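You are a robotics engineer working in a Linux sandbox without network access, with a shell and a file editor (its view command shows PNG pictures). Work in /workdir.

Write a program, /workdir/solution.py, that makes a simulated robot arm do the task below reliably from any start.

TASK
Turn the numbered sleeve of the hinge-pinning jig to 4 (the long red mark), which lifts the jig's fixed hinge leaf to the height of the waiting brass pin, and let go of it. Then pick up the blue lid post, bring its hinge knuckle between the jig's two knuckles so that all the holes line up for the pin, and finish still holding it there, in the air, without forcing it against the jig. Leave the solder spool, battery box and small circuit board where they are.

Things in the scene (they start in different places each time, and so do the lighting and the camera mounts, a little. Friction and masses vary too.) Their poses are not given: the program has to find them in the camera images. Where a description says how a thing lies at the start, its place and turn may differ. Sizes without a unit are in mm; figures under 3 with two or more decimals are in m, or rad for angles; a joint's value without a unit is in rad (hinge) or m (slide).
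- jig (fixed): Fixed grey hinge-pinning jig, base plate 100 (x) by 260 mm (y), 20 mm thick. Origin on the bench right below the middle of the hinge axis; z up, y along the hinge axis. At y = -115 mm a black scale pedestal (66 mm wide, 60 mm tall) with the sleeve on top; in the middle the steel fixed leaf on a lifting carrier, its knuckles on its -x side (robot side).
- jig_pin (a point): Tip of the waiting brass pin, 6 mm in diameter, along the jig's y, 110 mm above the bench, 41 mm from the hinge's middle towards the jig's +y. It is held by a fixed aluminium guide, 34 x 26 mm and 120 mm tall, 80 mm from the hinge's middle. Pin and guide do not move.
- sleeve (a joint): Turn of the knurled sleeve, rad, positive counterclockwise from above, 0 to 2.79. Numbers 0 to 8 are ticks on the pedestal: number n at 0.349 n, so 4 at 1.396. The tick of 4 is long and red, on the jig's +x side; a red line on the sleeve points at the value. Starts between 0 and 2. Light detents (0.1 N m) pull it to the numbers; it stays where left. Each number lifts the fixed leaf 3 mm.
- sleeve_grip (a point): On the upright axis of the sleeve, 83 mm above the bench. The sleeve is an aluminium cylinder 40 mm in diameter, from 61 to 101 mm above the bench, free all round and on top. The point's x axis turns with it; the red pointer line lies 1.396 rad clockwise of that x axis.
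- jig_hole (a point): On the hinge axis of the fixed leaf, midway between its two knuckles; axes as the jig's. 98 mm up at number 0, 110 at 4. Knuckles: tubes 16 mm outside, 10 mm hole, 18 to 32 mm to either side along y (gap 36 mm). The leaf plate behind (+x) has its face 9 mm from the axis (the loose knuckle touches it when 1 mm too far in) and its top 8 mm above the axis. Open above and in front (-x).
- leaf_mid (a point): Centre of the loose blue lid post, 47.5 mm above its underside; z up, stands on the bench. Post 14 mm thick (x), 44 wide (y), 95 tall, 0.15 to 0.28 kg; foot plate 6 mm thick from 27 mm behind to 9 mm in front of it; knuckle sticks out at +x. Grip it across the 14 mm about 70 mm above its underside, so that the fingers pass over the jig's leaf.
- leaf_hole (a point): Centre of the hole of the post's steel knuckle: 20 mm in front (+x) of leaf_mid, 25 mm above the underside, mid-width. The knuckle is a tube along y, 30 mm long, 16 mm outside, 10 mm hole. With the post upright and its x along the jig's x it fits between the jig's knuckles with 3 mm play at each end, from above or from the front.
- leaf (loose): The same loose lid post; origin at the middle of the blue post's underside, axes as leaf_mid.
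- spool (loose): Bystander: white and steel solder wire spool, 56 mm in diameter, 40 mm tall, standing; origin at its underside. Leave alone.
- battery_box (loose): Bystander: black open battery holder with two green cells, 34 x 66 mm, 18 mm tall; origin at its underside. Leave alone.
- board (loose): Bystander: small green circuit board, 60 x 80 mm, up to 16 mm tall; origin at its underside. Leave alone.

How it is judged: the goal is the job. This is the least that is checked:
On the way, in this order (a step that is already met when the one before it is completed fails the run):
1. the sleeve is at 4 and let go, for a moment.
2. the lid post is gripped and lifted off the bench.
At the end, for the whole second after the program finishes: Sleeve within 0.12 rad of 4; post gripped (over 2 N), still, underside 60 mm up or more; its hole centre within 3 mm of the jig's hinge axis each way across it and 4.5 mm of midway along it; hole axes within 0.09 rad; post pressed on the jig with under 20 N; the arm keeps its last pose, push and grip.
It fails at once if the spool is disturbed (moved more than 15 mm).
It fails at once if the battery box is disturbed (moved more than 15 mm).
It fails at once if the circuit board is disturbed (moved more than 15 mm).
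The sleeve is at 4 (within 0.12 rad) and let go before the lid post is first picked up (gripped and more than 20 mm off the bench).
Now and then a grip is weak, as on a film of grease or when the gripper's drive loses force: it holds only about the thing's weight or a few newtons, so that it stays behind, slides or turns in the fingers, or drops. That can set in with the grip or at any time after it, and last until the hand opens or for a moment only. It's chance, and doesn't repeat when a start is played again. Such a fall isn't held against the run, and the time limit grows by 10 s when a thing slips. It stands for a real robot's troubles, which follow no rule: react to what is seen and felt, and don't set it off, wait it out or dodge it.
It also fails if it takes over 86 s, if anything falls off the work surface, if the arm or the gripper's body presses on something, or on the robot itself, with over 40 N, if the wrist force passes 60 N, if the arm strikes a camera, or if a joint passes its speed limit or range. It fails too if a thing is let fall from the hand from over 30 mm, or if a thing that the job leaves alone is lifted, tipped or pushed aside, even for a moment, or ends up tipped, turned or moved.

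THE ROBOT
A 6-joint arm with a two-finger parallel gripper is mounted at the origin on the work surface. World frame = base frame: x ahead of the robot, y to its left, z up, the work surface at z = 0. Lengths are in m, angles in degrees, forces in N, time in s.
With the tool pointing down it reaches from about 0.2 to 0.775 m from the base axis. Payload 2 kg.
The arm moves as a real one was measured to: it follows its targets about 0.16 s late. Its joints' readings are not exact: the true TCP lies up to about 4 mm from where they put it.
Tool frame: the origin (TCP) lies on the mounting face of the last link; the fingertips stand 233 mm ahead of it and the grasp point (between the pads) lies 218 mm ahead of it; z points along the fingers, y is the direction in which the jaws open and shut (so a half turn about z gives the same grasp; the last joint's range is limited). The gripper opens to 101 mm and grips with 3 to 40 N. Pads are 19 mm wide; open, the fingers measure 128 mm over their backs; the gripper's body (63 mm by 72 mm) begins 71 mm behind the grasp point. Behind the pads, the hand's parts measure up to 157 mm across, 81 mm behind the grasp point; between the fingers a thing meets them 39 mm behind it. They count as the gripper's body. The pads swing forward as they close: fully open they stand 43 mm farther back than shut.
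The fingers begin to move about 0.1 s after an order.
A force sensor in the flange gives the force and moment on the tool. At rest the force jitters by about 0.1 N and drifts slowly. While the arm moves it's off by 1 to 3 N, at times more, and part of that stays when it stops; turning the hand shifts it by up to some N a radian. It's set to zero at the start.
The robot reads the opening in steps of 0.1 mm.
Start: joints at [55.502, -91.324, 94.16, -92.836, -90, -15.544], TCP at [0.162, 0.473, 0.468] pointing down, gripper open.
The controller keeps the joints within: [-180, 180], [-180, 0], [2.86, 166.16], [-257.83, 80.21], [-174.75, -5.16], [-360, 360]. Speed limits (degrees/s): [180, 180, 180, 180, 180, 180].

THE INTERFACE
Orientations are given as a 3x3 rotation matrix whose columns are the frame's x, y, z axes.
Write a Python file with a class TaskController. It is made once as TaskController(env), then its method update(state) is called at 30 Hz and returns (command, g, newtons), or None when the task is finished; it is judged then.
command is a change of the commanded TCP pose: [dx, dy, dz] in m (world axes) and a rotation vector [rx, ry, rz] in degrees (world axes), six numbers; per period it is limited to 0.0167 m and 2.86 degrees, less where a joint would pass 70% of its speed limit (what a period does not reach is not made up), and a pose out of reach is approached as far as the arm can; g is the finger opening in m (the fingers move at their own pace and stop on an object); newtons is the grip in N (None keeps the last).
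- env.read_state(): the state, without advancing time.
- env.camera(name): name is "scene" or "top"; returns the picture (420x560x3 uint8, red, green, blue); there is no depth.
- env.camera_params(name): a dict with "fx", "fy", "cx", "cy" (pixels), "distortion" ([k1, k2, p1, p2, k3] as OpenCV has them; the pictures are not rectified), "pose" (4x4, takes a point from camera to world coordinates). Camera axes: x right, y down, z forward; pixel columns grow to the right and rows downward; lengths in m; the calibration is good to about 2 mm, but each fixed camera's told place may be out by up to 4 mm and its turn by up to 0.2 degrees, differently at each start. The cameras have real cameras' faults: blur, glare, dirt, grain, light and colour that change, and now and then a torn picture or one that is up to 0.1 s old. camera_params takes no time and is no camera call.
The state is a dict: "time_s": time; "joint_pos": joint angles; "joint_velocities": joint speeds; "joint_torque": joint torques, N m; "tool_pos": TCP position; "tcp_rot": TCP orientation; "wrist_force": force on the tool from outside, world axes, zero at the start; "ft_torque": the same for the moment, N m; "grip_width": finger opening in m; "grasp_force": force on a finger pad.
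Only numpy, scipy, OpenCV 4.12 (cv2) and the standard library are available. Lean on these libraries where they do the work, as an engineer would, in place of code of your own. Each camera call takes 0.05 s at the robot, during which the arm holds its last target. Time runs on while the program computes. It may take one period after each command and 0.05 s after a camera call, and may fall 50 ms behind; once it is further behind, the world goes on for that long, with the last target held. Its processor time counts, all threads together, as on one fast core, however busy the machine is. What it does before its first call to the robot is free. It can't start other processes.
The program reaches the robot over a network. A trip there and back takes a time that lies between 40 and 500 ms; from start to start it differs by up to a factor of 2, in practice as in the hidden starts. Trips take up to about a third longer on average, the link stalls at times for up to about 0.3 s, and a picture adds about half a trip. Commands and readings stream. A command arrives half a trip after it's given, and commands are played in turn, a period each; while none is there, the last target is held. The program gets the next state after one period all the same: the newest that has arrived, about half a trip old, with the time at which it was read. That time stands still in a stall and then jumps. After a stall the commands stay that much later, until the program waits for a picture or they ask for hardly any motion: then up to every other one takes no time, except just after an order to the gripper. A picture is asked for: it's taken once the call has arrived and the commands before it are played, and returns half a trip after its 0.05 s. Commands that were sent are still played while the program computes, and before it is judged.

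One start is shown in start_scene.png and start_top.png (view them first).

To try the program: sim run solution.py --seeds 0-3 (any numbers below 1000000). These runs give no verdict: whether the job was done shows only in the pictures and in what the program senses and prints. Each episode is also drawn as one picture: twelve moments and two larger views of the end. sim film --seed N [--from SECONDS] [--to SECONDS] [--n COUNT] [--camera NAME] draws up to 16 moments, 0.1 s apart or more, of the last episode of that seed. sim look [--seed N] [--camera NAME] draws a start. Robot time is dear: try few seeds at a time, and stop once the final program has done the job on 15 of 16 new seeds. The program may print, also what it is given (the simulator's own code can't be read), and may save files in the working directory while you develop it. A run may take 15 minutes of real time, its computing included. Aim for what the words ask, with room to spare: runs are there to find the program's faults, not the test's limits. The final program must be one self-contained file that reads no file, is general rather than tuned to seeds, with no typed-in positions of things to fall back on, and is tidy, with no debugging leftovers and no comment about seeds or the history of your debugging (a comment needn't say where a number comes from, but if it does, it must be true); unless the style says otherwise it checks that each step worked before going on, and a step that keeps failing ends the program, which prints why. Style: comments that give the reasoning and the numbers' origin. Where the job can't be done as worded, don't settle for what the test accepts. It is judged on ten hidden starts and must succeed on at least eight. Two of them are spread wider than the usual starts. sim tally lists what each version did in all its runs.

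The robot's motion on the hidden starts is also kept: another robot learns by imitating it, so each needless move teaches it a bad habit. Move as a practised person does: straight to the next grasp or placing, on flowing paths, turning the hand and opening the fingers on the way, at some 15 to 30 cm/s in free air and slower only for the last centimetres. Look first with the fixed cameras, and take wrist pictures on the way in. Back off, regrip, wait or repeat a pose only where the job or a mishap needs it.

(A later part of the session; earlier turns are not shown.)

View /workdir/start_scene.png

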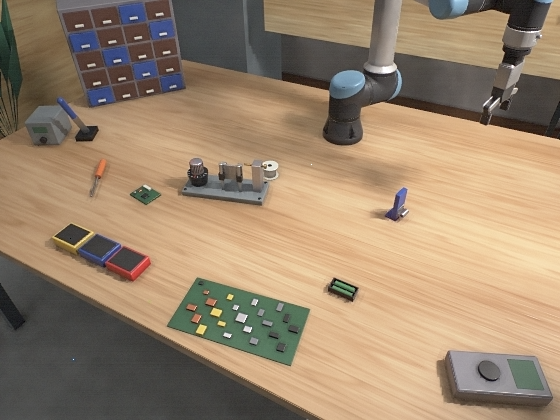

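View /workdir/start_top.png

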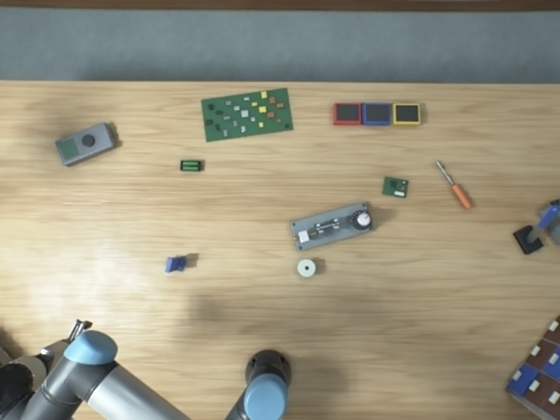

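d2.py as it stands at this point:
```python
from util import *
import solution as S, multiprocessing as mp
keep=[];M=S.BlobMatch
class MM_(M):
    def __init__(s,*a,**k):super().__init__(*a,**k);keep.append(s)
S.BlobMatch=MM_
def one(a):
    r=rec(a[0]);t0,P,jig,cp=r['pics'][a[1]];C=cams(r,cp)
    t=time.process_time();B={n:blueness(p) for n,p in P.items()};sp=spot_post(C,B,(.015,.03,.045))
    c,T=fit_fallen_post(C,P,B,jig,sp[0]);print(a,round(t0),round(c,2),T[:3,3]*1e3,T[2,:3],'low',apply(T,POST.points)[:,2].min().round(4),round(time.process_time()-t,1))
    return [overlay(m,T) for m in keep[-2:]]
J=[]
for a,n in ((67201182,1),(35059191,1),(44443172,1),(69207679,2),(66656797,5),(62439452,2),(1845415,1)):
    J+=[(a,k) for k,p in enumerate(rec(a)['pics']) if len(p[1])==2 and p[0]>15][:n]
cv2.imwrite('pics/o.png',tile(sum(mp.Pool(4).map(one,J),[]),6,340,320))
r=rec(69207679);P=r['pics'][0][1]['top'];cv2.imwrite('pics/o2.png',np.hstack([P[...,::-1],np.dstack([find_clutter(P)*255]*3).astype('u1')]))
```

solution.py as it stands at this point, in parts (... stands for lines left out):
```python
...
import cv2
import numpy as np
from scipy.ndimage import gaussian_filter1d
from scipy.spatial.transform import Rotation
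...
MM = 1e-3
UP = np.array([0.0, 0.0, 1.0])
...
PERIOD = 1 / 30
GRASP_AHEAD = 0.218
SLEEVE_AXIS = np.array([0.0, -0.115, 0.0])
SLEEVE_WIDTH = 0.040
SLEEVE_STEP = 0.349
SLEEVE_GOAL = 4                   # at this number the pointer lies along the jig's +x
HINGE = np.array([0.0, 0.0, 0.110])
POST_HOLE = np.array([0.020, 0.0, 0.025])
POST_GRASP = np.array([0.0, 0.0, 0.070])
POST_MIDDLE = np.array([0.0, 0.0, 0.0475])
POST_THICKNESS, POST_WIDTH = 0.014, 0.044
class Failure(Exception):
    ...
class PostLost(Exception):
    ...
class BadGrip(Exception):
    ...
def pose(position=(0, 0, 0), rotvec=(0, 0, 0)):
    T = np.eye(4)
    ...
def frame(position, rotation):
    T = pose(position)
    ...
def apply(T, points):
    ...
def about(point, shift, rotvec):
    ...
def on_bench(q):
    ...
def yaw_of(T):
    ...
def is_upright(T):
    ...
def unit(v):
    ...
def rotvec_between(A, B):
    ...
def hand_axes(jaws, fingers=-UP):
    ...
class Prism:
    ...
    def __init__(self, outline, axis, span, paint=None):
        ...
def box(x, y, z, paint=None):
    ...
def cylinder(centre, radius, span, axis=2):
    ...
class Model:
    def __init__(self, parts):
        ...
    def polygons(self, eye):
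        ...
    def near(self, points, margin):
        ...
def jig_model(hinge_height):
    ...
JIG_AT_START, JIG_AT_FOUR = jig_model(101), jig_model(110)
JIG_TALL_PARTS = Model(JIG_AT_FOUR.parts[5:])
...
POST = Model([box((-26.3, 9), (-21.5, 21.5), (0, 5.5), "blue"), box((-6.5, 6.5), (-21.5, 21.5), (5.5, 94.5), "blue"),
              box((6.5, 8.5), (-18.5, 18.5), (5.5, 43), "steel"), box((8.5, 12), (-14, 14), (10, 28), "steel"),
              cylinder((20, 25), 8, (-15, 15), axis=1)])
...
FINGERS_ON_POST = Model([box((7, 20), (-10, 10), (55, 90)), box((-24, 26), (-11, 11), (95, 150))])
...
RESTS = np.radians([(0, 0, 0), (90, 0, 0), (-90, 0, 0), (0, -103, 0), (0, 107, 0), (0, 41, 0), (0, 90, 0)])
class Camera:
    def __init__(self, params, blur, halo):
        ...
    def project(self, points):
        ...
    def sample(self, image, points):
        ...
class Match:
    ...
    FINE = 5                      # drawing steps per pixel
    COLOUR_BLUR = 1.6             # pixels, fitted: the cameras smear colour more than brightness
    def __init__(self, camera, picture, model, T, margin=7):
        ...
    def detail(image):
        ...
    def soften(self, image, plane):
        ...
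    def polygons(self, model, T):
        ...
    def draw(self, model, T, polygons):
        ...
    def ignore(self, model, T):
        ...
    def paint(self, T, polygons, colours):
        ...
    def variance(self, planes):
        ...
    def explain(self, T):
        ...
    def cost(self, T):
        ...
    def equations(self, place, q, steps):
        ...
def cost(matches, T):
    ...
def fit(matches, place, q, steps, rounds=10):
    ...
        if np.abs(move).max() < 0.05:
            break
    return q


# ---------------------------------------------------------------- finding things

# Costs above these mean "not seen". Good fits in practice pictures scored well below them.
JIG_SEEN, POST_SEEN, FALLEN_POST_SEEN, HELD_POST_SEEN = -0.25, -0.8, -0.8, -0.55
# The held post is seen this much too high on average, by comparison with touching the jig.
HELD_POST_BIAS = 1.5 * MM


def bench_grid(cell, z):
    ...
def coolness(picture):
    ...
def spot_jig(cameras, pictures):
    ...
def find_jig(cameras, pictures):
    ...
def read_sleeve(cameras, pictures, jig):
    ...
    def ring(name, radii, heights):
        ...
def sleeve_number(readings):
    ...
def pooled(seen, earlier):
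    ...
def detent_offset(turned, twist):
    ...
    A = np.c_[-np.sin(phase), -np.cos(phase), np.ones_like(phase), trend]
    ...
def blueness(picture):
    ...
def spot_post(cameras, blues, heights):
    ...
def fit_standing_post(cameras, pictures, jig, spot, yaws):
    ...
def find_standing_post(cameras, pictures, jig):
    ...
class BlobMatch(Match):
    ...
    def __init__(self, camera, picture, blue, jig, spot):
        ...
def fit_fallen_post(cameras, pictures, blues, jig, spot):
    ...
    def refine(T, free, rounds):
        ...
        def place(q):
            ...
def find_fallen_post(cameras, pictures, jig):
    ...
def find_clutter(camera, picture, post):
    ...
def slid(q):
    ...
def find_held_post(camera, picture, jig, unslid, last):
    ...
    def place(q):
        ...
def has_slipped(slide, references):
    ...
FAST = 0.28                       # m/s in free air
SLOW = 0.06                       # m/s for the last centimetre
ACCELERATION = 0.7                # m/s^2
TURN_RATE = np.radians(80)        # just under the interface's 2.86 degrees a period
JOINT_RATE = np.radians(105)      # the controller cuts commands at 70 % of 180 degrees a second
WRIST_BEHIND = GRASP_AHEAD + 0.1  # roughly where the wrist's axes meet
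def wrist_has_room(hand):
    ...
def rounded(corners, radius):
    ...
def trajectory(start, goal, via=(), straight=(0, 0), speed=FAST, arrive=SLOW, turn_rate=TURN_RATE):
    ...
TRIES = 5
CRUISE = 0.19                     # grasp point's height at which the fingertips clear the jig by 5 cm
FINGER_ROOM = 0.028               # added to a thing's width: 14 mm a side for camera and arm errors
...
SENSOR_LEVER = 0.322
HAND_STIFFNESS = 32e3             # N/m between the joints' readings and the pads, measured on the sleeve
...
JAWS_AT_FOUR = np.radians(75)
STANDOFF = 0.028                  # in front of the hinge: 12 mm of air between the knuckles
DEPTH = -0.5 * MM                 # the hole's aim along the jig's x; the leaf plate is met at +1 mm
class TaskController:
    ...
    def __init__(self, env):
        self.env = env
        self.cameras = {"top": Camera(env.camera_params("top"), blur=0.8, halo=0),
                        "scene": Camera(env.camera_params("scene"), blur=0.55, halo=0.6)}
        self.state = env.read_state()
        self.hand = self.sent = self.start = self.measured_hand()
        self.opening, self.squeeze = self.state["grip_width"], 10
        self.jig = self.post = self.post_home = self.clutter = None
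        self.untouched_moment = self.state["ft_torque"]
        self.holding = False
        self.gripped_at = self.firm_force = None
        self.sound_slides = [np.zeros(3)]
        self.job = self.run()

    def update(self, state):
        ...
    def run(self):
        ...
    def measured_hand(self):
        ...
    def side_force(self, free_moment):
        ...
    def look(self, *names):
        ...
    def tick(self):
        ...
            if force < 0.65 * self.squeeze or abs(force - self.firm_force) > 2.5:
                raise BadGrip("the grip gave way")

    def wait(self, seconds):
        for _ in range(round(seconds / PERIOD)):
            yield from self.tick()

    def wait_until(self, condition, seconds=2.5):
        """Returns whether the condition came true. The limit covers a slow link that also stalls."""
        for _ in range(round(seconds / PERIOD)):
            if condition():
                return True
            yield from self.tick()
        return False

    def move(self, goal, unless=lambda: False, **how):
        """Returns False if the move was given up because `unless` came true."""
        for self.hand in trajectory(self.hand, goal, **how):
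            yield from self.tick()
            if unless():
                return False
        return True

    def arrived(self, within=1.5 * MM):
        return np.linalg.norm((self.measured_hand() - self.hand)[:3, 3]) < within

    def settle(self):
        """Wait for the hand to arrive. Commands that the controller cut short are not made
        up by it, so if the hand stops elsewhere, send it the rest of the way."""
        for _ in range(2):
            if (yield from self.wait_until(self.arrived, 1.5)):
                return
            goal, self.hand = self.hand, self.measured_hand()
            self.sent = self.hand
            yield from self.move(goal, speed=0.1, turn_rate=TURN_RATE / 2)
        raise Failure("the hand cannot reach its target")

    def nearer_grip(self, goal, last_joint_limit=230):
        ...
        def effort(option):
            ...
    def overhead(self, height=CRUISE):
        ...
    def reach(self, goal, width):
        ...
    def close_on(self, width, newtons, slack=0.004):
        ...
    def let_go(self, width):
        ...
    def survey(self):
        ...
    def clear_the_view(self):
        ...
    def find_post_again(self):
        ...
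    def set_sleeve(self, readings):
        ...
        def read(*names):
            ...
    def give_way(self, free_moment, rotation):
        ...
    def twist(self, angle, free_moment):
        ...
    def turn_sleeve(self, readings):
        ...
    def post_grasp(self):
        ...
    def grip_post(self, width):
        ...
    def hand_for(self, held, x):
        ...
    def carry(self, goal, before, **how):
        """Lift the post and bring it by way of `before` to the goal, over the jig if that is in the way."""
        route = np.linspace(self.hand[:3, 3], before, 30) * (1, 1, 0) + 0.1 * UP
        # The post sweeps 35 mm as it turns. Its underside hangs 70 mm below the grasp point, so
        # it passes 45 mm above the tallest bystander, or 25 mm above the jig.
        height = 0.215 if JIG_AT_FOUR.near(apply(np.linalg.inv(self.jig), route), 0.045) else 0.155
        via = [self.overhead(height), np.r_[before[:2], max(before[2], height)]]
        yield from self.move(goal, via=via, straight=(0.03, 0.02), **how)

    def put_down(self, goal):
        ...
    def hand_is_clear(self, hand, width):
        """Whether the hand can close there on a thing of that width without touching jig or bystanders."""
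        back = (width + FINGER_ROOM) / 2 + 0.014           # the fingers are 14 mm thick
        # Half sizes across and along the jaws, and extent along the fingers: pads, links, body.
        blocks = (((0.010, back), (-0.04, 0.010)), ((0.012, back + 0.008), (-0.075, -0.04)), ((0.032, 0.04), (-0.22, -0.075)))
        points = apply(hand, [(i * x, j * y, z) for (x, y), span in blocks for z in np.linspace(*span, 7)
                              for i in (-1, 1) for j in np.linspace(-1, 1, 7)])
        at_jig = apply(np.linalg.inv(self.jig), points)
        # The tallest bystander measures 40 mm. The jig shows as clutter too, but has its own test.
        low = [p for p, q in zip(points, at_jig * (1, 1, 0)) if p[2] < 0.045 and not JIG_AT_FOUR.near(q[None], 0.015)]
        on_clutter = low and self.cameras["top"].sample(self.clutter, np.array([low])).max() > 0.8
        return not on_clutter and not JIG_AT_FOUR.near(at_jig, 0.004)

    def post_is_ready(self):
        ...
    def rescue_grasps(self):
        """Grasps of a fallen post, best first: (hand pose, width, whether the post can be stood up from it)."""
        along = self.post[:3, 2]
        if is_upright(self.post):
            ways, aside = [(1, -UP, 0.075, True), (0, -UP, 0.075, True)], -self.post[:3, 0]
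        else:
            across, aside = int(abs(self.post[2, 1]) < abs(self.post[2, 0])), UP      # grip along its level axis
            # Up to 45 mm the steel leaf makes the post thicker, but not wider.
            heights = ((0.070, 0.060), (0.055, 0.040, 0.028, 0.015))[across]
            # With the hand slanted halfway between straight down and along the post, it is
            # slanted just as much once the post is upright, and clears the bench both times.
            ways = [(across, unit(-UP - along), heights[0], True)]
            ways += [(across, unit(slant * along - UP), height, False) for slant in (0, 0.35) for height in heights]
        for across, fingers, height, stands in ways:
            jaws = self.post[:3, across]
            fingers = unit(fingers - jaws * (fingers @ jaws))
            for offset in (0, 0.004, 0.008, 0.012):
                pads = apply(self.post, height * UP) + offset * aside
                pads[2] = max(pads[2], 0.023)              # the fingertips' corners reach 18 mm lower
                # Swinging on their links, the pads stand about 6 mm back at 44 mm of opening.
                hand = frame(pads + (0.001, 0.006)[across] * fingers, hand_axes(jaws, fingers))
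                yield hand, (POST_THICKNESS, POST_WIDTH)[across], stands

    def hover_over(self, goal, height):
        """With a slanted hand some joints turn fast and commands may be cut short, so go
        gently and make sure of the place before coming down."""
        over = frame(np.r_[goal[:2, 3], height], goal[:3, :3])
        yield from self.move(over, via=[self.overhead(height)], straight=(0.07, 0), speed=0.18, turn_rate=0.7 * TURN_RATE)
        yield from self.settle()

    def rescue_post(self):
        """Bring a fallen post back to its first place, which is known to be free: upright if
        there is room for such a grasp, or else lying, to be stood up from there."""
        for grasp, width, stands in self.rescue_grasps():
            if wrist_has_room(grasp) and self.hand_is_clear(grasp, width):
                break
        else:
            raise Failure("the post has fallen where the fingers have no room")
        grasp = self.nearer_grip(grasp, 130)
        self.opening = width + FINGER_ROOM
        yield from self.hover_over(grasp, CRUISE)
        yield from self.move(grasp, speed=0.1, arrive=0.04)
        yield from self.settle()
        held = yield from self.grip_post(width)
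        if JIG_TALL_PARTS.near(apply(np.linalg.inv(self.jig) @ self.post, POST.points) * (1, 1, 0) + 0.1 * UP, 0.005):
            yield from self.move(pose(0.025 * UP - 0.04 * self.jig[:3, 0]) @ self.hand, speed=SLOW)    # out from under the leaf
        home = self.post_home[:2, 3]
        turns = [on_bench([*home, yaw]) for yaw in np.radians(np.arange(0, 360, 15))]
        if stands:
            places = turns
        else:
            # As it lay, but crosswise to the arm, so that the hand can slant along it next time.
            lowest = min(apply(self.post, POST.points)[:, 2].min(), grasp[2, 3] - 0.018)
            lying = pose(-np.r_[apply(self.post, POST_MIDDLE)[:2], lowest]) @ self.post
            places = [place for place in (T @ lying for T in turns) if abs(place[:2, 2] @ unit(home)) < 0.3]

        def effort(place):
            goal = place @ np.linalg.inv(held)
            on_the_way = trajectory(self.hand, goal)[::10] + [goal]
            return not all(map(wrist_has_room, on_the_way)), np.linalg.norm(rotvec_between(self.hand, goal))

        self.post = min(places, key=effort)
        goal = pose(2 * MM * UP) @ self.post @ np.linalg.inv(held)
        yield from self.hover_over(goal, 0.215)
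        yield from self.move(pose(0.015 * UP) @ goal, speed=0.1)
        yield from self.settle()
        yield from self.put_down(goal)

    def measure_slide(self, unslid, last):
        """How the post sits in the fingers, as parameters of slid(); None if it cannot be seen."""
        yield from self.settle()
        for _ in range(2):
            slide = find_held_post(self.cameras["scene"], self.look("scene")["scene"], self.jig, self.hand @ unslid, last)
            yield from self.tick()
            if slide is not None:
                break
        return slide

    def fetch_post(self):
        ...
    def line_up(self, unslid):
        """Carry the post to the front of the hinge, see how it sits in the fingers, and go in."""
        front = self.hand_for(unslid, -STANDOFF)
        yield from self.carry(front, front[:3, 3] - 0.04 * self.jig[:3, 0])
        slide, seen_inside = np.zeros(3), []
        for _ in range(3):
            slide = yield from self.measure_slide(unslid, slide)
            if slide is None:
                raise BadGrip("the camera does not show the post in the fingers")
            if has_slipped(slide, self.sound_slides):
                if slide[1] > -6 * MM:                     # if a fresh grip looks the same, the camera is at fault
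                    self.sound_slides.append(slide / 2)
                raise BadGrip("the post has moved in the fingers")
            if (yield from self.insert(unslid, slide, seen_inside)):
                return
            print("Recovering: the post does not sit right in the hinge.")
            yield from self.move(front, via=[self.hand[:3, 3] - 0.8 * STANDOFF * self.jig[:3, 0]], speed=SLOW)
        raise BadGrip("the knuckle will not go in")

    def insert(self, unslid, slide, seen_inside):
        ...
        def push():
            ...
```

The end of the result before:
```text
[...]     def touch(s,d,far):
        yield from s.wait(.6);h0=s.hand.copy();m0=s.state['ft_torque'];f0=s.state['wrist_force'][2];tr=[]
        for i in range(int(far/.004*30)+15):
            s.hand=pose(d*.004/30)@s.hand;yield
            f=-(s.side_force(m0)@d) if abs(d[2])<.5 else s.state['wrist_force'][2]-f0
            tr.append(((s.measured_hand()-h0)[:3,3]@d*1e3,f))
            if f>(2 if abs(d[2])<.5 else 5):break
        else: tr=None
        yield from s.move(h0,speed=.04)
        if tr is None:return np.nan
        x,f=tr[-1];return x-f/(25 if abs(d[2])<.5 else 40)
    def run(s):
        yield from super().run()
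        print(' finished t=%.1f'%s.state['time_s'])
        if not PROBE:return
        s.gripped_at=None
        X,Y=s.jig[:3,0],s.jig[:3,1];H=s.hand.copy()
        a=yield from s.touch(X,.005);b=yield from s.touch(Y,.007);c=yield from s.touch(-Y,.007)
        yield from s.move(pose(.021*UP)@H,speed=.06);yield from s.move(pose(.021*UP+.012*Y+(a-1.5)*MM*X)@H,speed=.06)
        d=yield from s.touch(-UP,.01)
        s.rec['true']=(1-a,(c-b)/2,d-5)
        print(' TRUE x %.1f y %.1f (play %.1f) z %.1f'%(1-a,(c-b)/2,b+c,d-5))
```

```bash
cd /workdir && cp solution.py solution_before_tidy.py && python3 - <<'EOF'
s=open('solution.py').read()
def rep(a,b):
    global s
    assert s.count(a)==1,(s.count(a),a)
    s=s.replace(a,b)
rep('''# Costs above these mean "not seen". Good fits in practice pictures scored well below them.''',
    '''# Costs above these mean "not seen". Each lies a little above the poorest good fit in practice pictures.''')
rep('''        self.jig = self.post = self.post_home = self.clutter = None
        self.untouched_moment = self.state["ft_torque"]
        self.holding = False
        self.gripped_at = self.firm_force = None
        self.sound_slides = [np.zeros(3)]
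''','''        self.jig = self.post = None                        # their poses, as last seen or felt
        self.post_home = self.clutter = None               # where the post first stood, and what else is about
        self.untouched_moment = self.state["ft_torque"]    # the wrist's moment just before the fingers closed
        self.holding = False
        self.gripped_at = self.firm_force = None           # set while the grip's force is being watched
        self.sound_slides = [np.zeros(3)]                  # how an unslipped post may look to the camera
''')
rep('''    def wait_until(self, condition, seconds=2.5):
        """Returns whether the condition came true. The limit covers a slow link that also stalls."""
        for _ in range(round(seconds / PERIOD)):
            if condition():
                return True
            yield from self.tick()
        return False

''','')
rep('''        """Returns False if the move was given up because `unless` came true."""''',
    '''        """Follow trajectory(..., **how). Returns False if the move was given up because `unless` came true."""''')
rep('''    def arrived(self, within=1.5 * MM):
        return np.linalg.norm((self.measured_hand() - self.hand)[:3, 3]) < within

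''','')
rep('''            if (yield from self.wait_until(self.arrived, 1.5)):
                return
''','''            for _ in range(round(1.5 / PERIOD)):           # covers the arm's lag on a slow link that also stalls
                if np.linalg.norm((self.measured_hand() - self.hand)[:3, 3]) < 1.5 * MM:
                    return
                yield from self.tick()
''')
rep('''        blocks = (((0.010, back), (-0.04, 0.010)), ((0.012, back + 0.008), (-0.075, -0.04)), ((0.032, 0.04), (-0.22, -0.075)))
''','''        blocks = (((0.010, back), (-0.04, 0.010)), ((0.012, back + 0.008), (-0.075, -0.04)),
                  ((0.032, 0.04), (-0.22, -0.075)))
''')
rep('''        yield from self.move(over, via=[self.overhead(height)], straight=(0.07, 0), speed=0.18, turn_rate=0.7 * TURN_RATE)
''','''        yield from self.move(over, via=[self.overhead(height)], straight=(0.07, 0),
                             speed=0.18, turn_rate=0.7 * TURN_RATE)
''')
rep('''            yield from self.move(pose(0.025 * UP - 0.04 * self.jig[:3, 0]) @ self.hand, speed=SLOW)    # out from under the leaf
''','''            # It lies under the leaf or against a pillar: draw it out before lifting.
            yield from self.move(pose(0.025 * UP - 0.04 * self.jig[:3, 0]) @ self.hand, speed=SLOW)
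''')
rep('''            slide = find_held_post(self.cameras["scene"], self.look("scene")["scene"], self.jig, self.hand @ unslid, last)
''','''            slide = find_held_post(self.cameras["scene"], self.env.camera("scene"), self.jig, self.hand @ unslid, last)
''')
rep('''                if slide[1] > -6 * MM:                     # if a fresh grip looks the same, the camera is at fault
                    self.sound_slides.append(slide / 2)
''','''                # A small slide may be the camera's own error. Allow for half of it from now on, so that
                # a fresh grip which looks the same passes, and one that has slid much further does not.
                if slide[1] > -6 * MM:
                    self.sound_slides.append(slide / 2)
''')
rep('''            # Up to 45 mm the steel leaf makes''','''            # Up to 43 mm the steel leaf makes''')
rep('''        """Lift the post and bring it by way of `before` to the goal, over the jig if that is in the way."""''',
    '''        """Lift the post, take it to above the point `before`, over the jig if need be, and on to the goal."""''')
open('solution.py','w').write(s)
EOF
awk 'length>120{print FILENAME": "FNR": "length}' solution.py; python3 -m pyflakes solution.py 2>&1 | head; python3 -c "import solution"; python3 - <<'EOF'
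import ast,re
src=open('/workdir/solution.py').read()
t=ast.parse(src)
names=set()
for n in ast.walk(t):
    if isinstance(n,(ast.FunctionDef,ast.ClassDef)): names.add(n.name)
    if isinstance(n,ast.Name) and isinstance(n.ctx,ast.Store): names.add(n.id)
    if isinstance(n,ast.Attribute) and isinstance(n.ctx,ast.Store): names.add(n.attr)
print([n for n in names if len(re.findall(r'\b'+n+r'\b',src))<2])
EOF
grep -n -i "seed\|debug\|todo" solution.py
(cat solution.py dev.py; echo "PROBE=True;DROP=[]") > x.py; sim run x.py --seeds 200-203
```

```text
['TaskController', 'update']
seed 200: ran (24.23 s, 0.58 s of it while the program computed)
  peaks (forces smoothed over 0.04 s; joint_speed as a share of its limit): {'wrist_N': 14.84, 'joint_speed': 0.37}
  printed:
     sleeve ['top', 'scene'] [21.] t=0.0
     clicks amp 0.133 res 0.020 -0.4
     jig [486.65 -33.03] -11 shift [0.72 4.79] post [543.16 170.68] 16
     sleeve ['top'] [78.] t=9.2
     held t=12.1 [-0.08  2.31  1.09] cost -1.13 grip 33.2
     held t=13.6 [-0.89  1.16  1.76] cost -1.11 grip 33.2
    Done: the sleeve is at 4 and the post is held in line with the pin.
     finished t=13.9
     TRUE x -0.8 y -1.2 (play 6.3) z -0.1
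     rec 31205227
seed 201: ran (27.66 s, 0.81 s of it while the program computed)
  peaks (forces smoothed over 0.04 s; joint_speed as a share of its limit): {'wrist_N': 11.63, 'joint_speed': 0.38}
  printed:
     sleeve ['top', 'scene'] [32.] t=0.0
     clicks amp 0.132 res 0.005 9.1
     jig [470.89 -11.7 ] 3 shift [-2.02  0.82] post [581.87 304.55] 32
     sleeve ['top'] [80.] t=10.8
     held t=14.6 [-0.1   1.57  0.06] cost -1.82 grip 34.2
     held t=16.3 [-0.09  3.49  1.64] cost -1.41 grip 34.2
    Done: the sleeve is at 4 and the post is held in line with the pin.
     finished t=16.8
     TRUE x -0.5 y 0.8 (play 6.3) z 0.5
     rec 50453261
seed 202: ran (25.87 s, 0.61 s of it while the program computed)
  peaks (forces smoothed over 0.04 s; joint_speed as a share of its limit): {'wrist_N': 18.03, 'joint_speed': 0.45}
  printed:
     sleeve ['top', 'scene'] [18.] t=0.0
     clicks amp 0.138 res 0.017 0.2
     jig [516.97 -75.98] 6 shift [-2.59  1.94] post [485.95 231.59] -7
     sleeve ['top'] [74.] t=9.9
     held t=13.3 [-0.79  0.86  1.26] cost -1.65 grip 32.8
     held t=14.8 [-0.62 -0.95  2.01] cost -1.20 grip 32.8
    Done: the sleeve is at 4 and the post is held in line with the pin.
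     finished t=15.2
     TRUE x -1.0 y -0.7 (play 6.3) z -0.2
     rec 39871242
seed 203: ran (27.01 s, 1.0 s of it while the program computed)
  peaks (forces smoothed over 0.04 s; joint_speed as a share of its limit): {'wrist_N': 18.44, 'joint_speed': 0.59}
  printed:
     sleeve ['top', 'scene'] [18.] t=0.0
     clicks amp 0.140 res 0.022 -0.6
     jig [574.98   7.21] -9 shift [-3.49 -0.31] post [458.44 400.62] -152
     sleeve ['top'] [77.] t=10.7
     held t=14.5 [-0.79  1.05 -0.19] cost -0.84 grip 33.5
     held t=15.9 [-0.62 -0.11  0.36] cost -0.89 grip 33.5
    Done: the sleeve is at 4 and the post is held in line with the pin.
     finished t=16.3
     TRUE x -0.6 y 1.0 (play 6.4) z 0.1
     rec 39281253
seed 200 drawn, picture: /workdir/pics/film_86_200.png
seed 201 drawn, picture: /workdir/pics/film_86_201.png
seed 202 drawn, picture: /workdir/pics/film_86_202.png
seed 203 drawn, picture: /workdir/pics/film_86_203.png
4 run
```

```bash
cd /workdir && sim run solution.py --seeds 300-307
```

```text
seed 300: ran (16.74 s, 0.77 s of it while the program computed)
  peaks (forces smoothed over 0.04 s; joint_speed as a share of its limit): {'wrist_N': 10.23, 'joint_speed': 0.4}
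  printed:
    Done: the sleeve is at 4 and the post is held in line with the pin.
seed 301: ran (18.88 s, 0.89 s of it while the program computed)
  peaks (forces smoothed over 0.04 s; joint_speed as a share of its limit): {'wrist_N': 18.25, 'joint_speed': 0.44}
  printed:
    Recovering: the post does not sit right in the hinge.
    Done: the sleeve is at 4 and the post is held in line with the pin.
seed 302: ran (17.01 s, 0.61 s of it while the program computed)
  peaks (forces smoothed over 0.04 s; joint_speed as a share of its limit): {'wrist_N': 18.24, 'joint_speed': 0.48}
  printed:
    Done: the sleeve is at 4 and the post is held in line with the pin.
seed 303: ran (17.08 s, 0.77 s of it while the program computed)
  peaks (forces smoothed over 0.04 s; joint_speed as a share of its limit): {'wrist_N': 14.73, 'joint_speed': 0.58}
  printed:
    Done: the sleeve is at 4 and the post is held in line with the pin.
seed 304: ran (18.43 s, 0.82 s of it while the program computed)
  peaks (forces smoothed over 0.04 s; joint_speed as a share of its limit): {'wrist_N': 21.0, 'joint_speed': 0.54}
  printed:
    Done: the sleeve is at 4 and the post is held in line with the pin.
seed 305: ran (17.23 s, 0.72 s of it while the program computed)
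  peaks (forces smoothed over 0.04 s; joint_speed as a share of its limit): {'wrist_N': 17.97, 'joint_speed': 0.39}
  printed:
    Done: the sleeve is at 4 and the post is held in line with the pin.
seed 306: ran (18.91 s, 0.78 s of it while the program computed)
  peaks (forces smoothed over 0.04 s; joint_speed as a share of its limit): {'wrist_N': 10.79, 'joint_speed': 0.59}
  printed:
    Done: the sleeve is at 4 and the post is held in line with the pin.
seed 307: ran (19.4 s, 0.56 s of it while the program computed)
  peaks (forces smoothed over 0.04 s; joint_speed as a share of its limit): {'wrist_N': 23.6, 'joint_speed': 0.56}
  printed:
    Done: the sleeve is at 4 and the post is held in line with the pin.
seed 300 drawn, picture: /workdir/pics/film_94_300.png
seed 301 drawn, picture: /workdir/pics/film_94_301.png
seed 302 drawn, picture: /workdir/pics/film_94_302.png
seed 303 drawn, picture: /workdir/pics/film_94_303.png
seed 304 drawn, picture: /workdir/pics/film_94_304.png
seed 305 drawn, picture: /workdir/pics/film_94_305.png
seed 306 drawn, picture: /workdir/pics/film_94_306.png
seed 307 drawn, picture: /workdir/pics/film_94_307.png
8 run
```

View /workdir/pics/film_94_301.png

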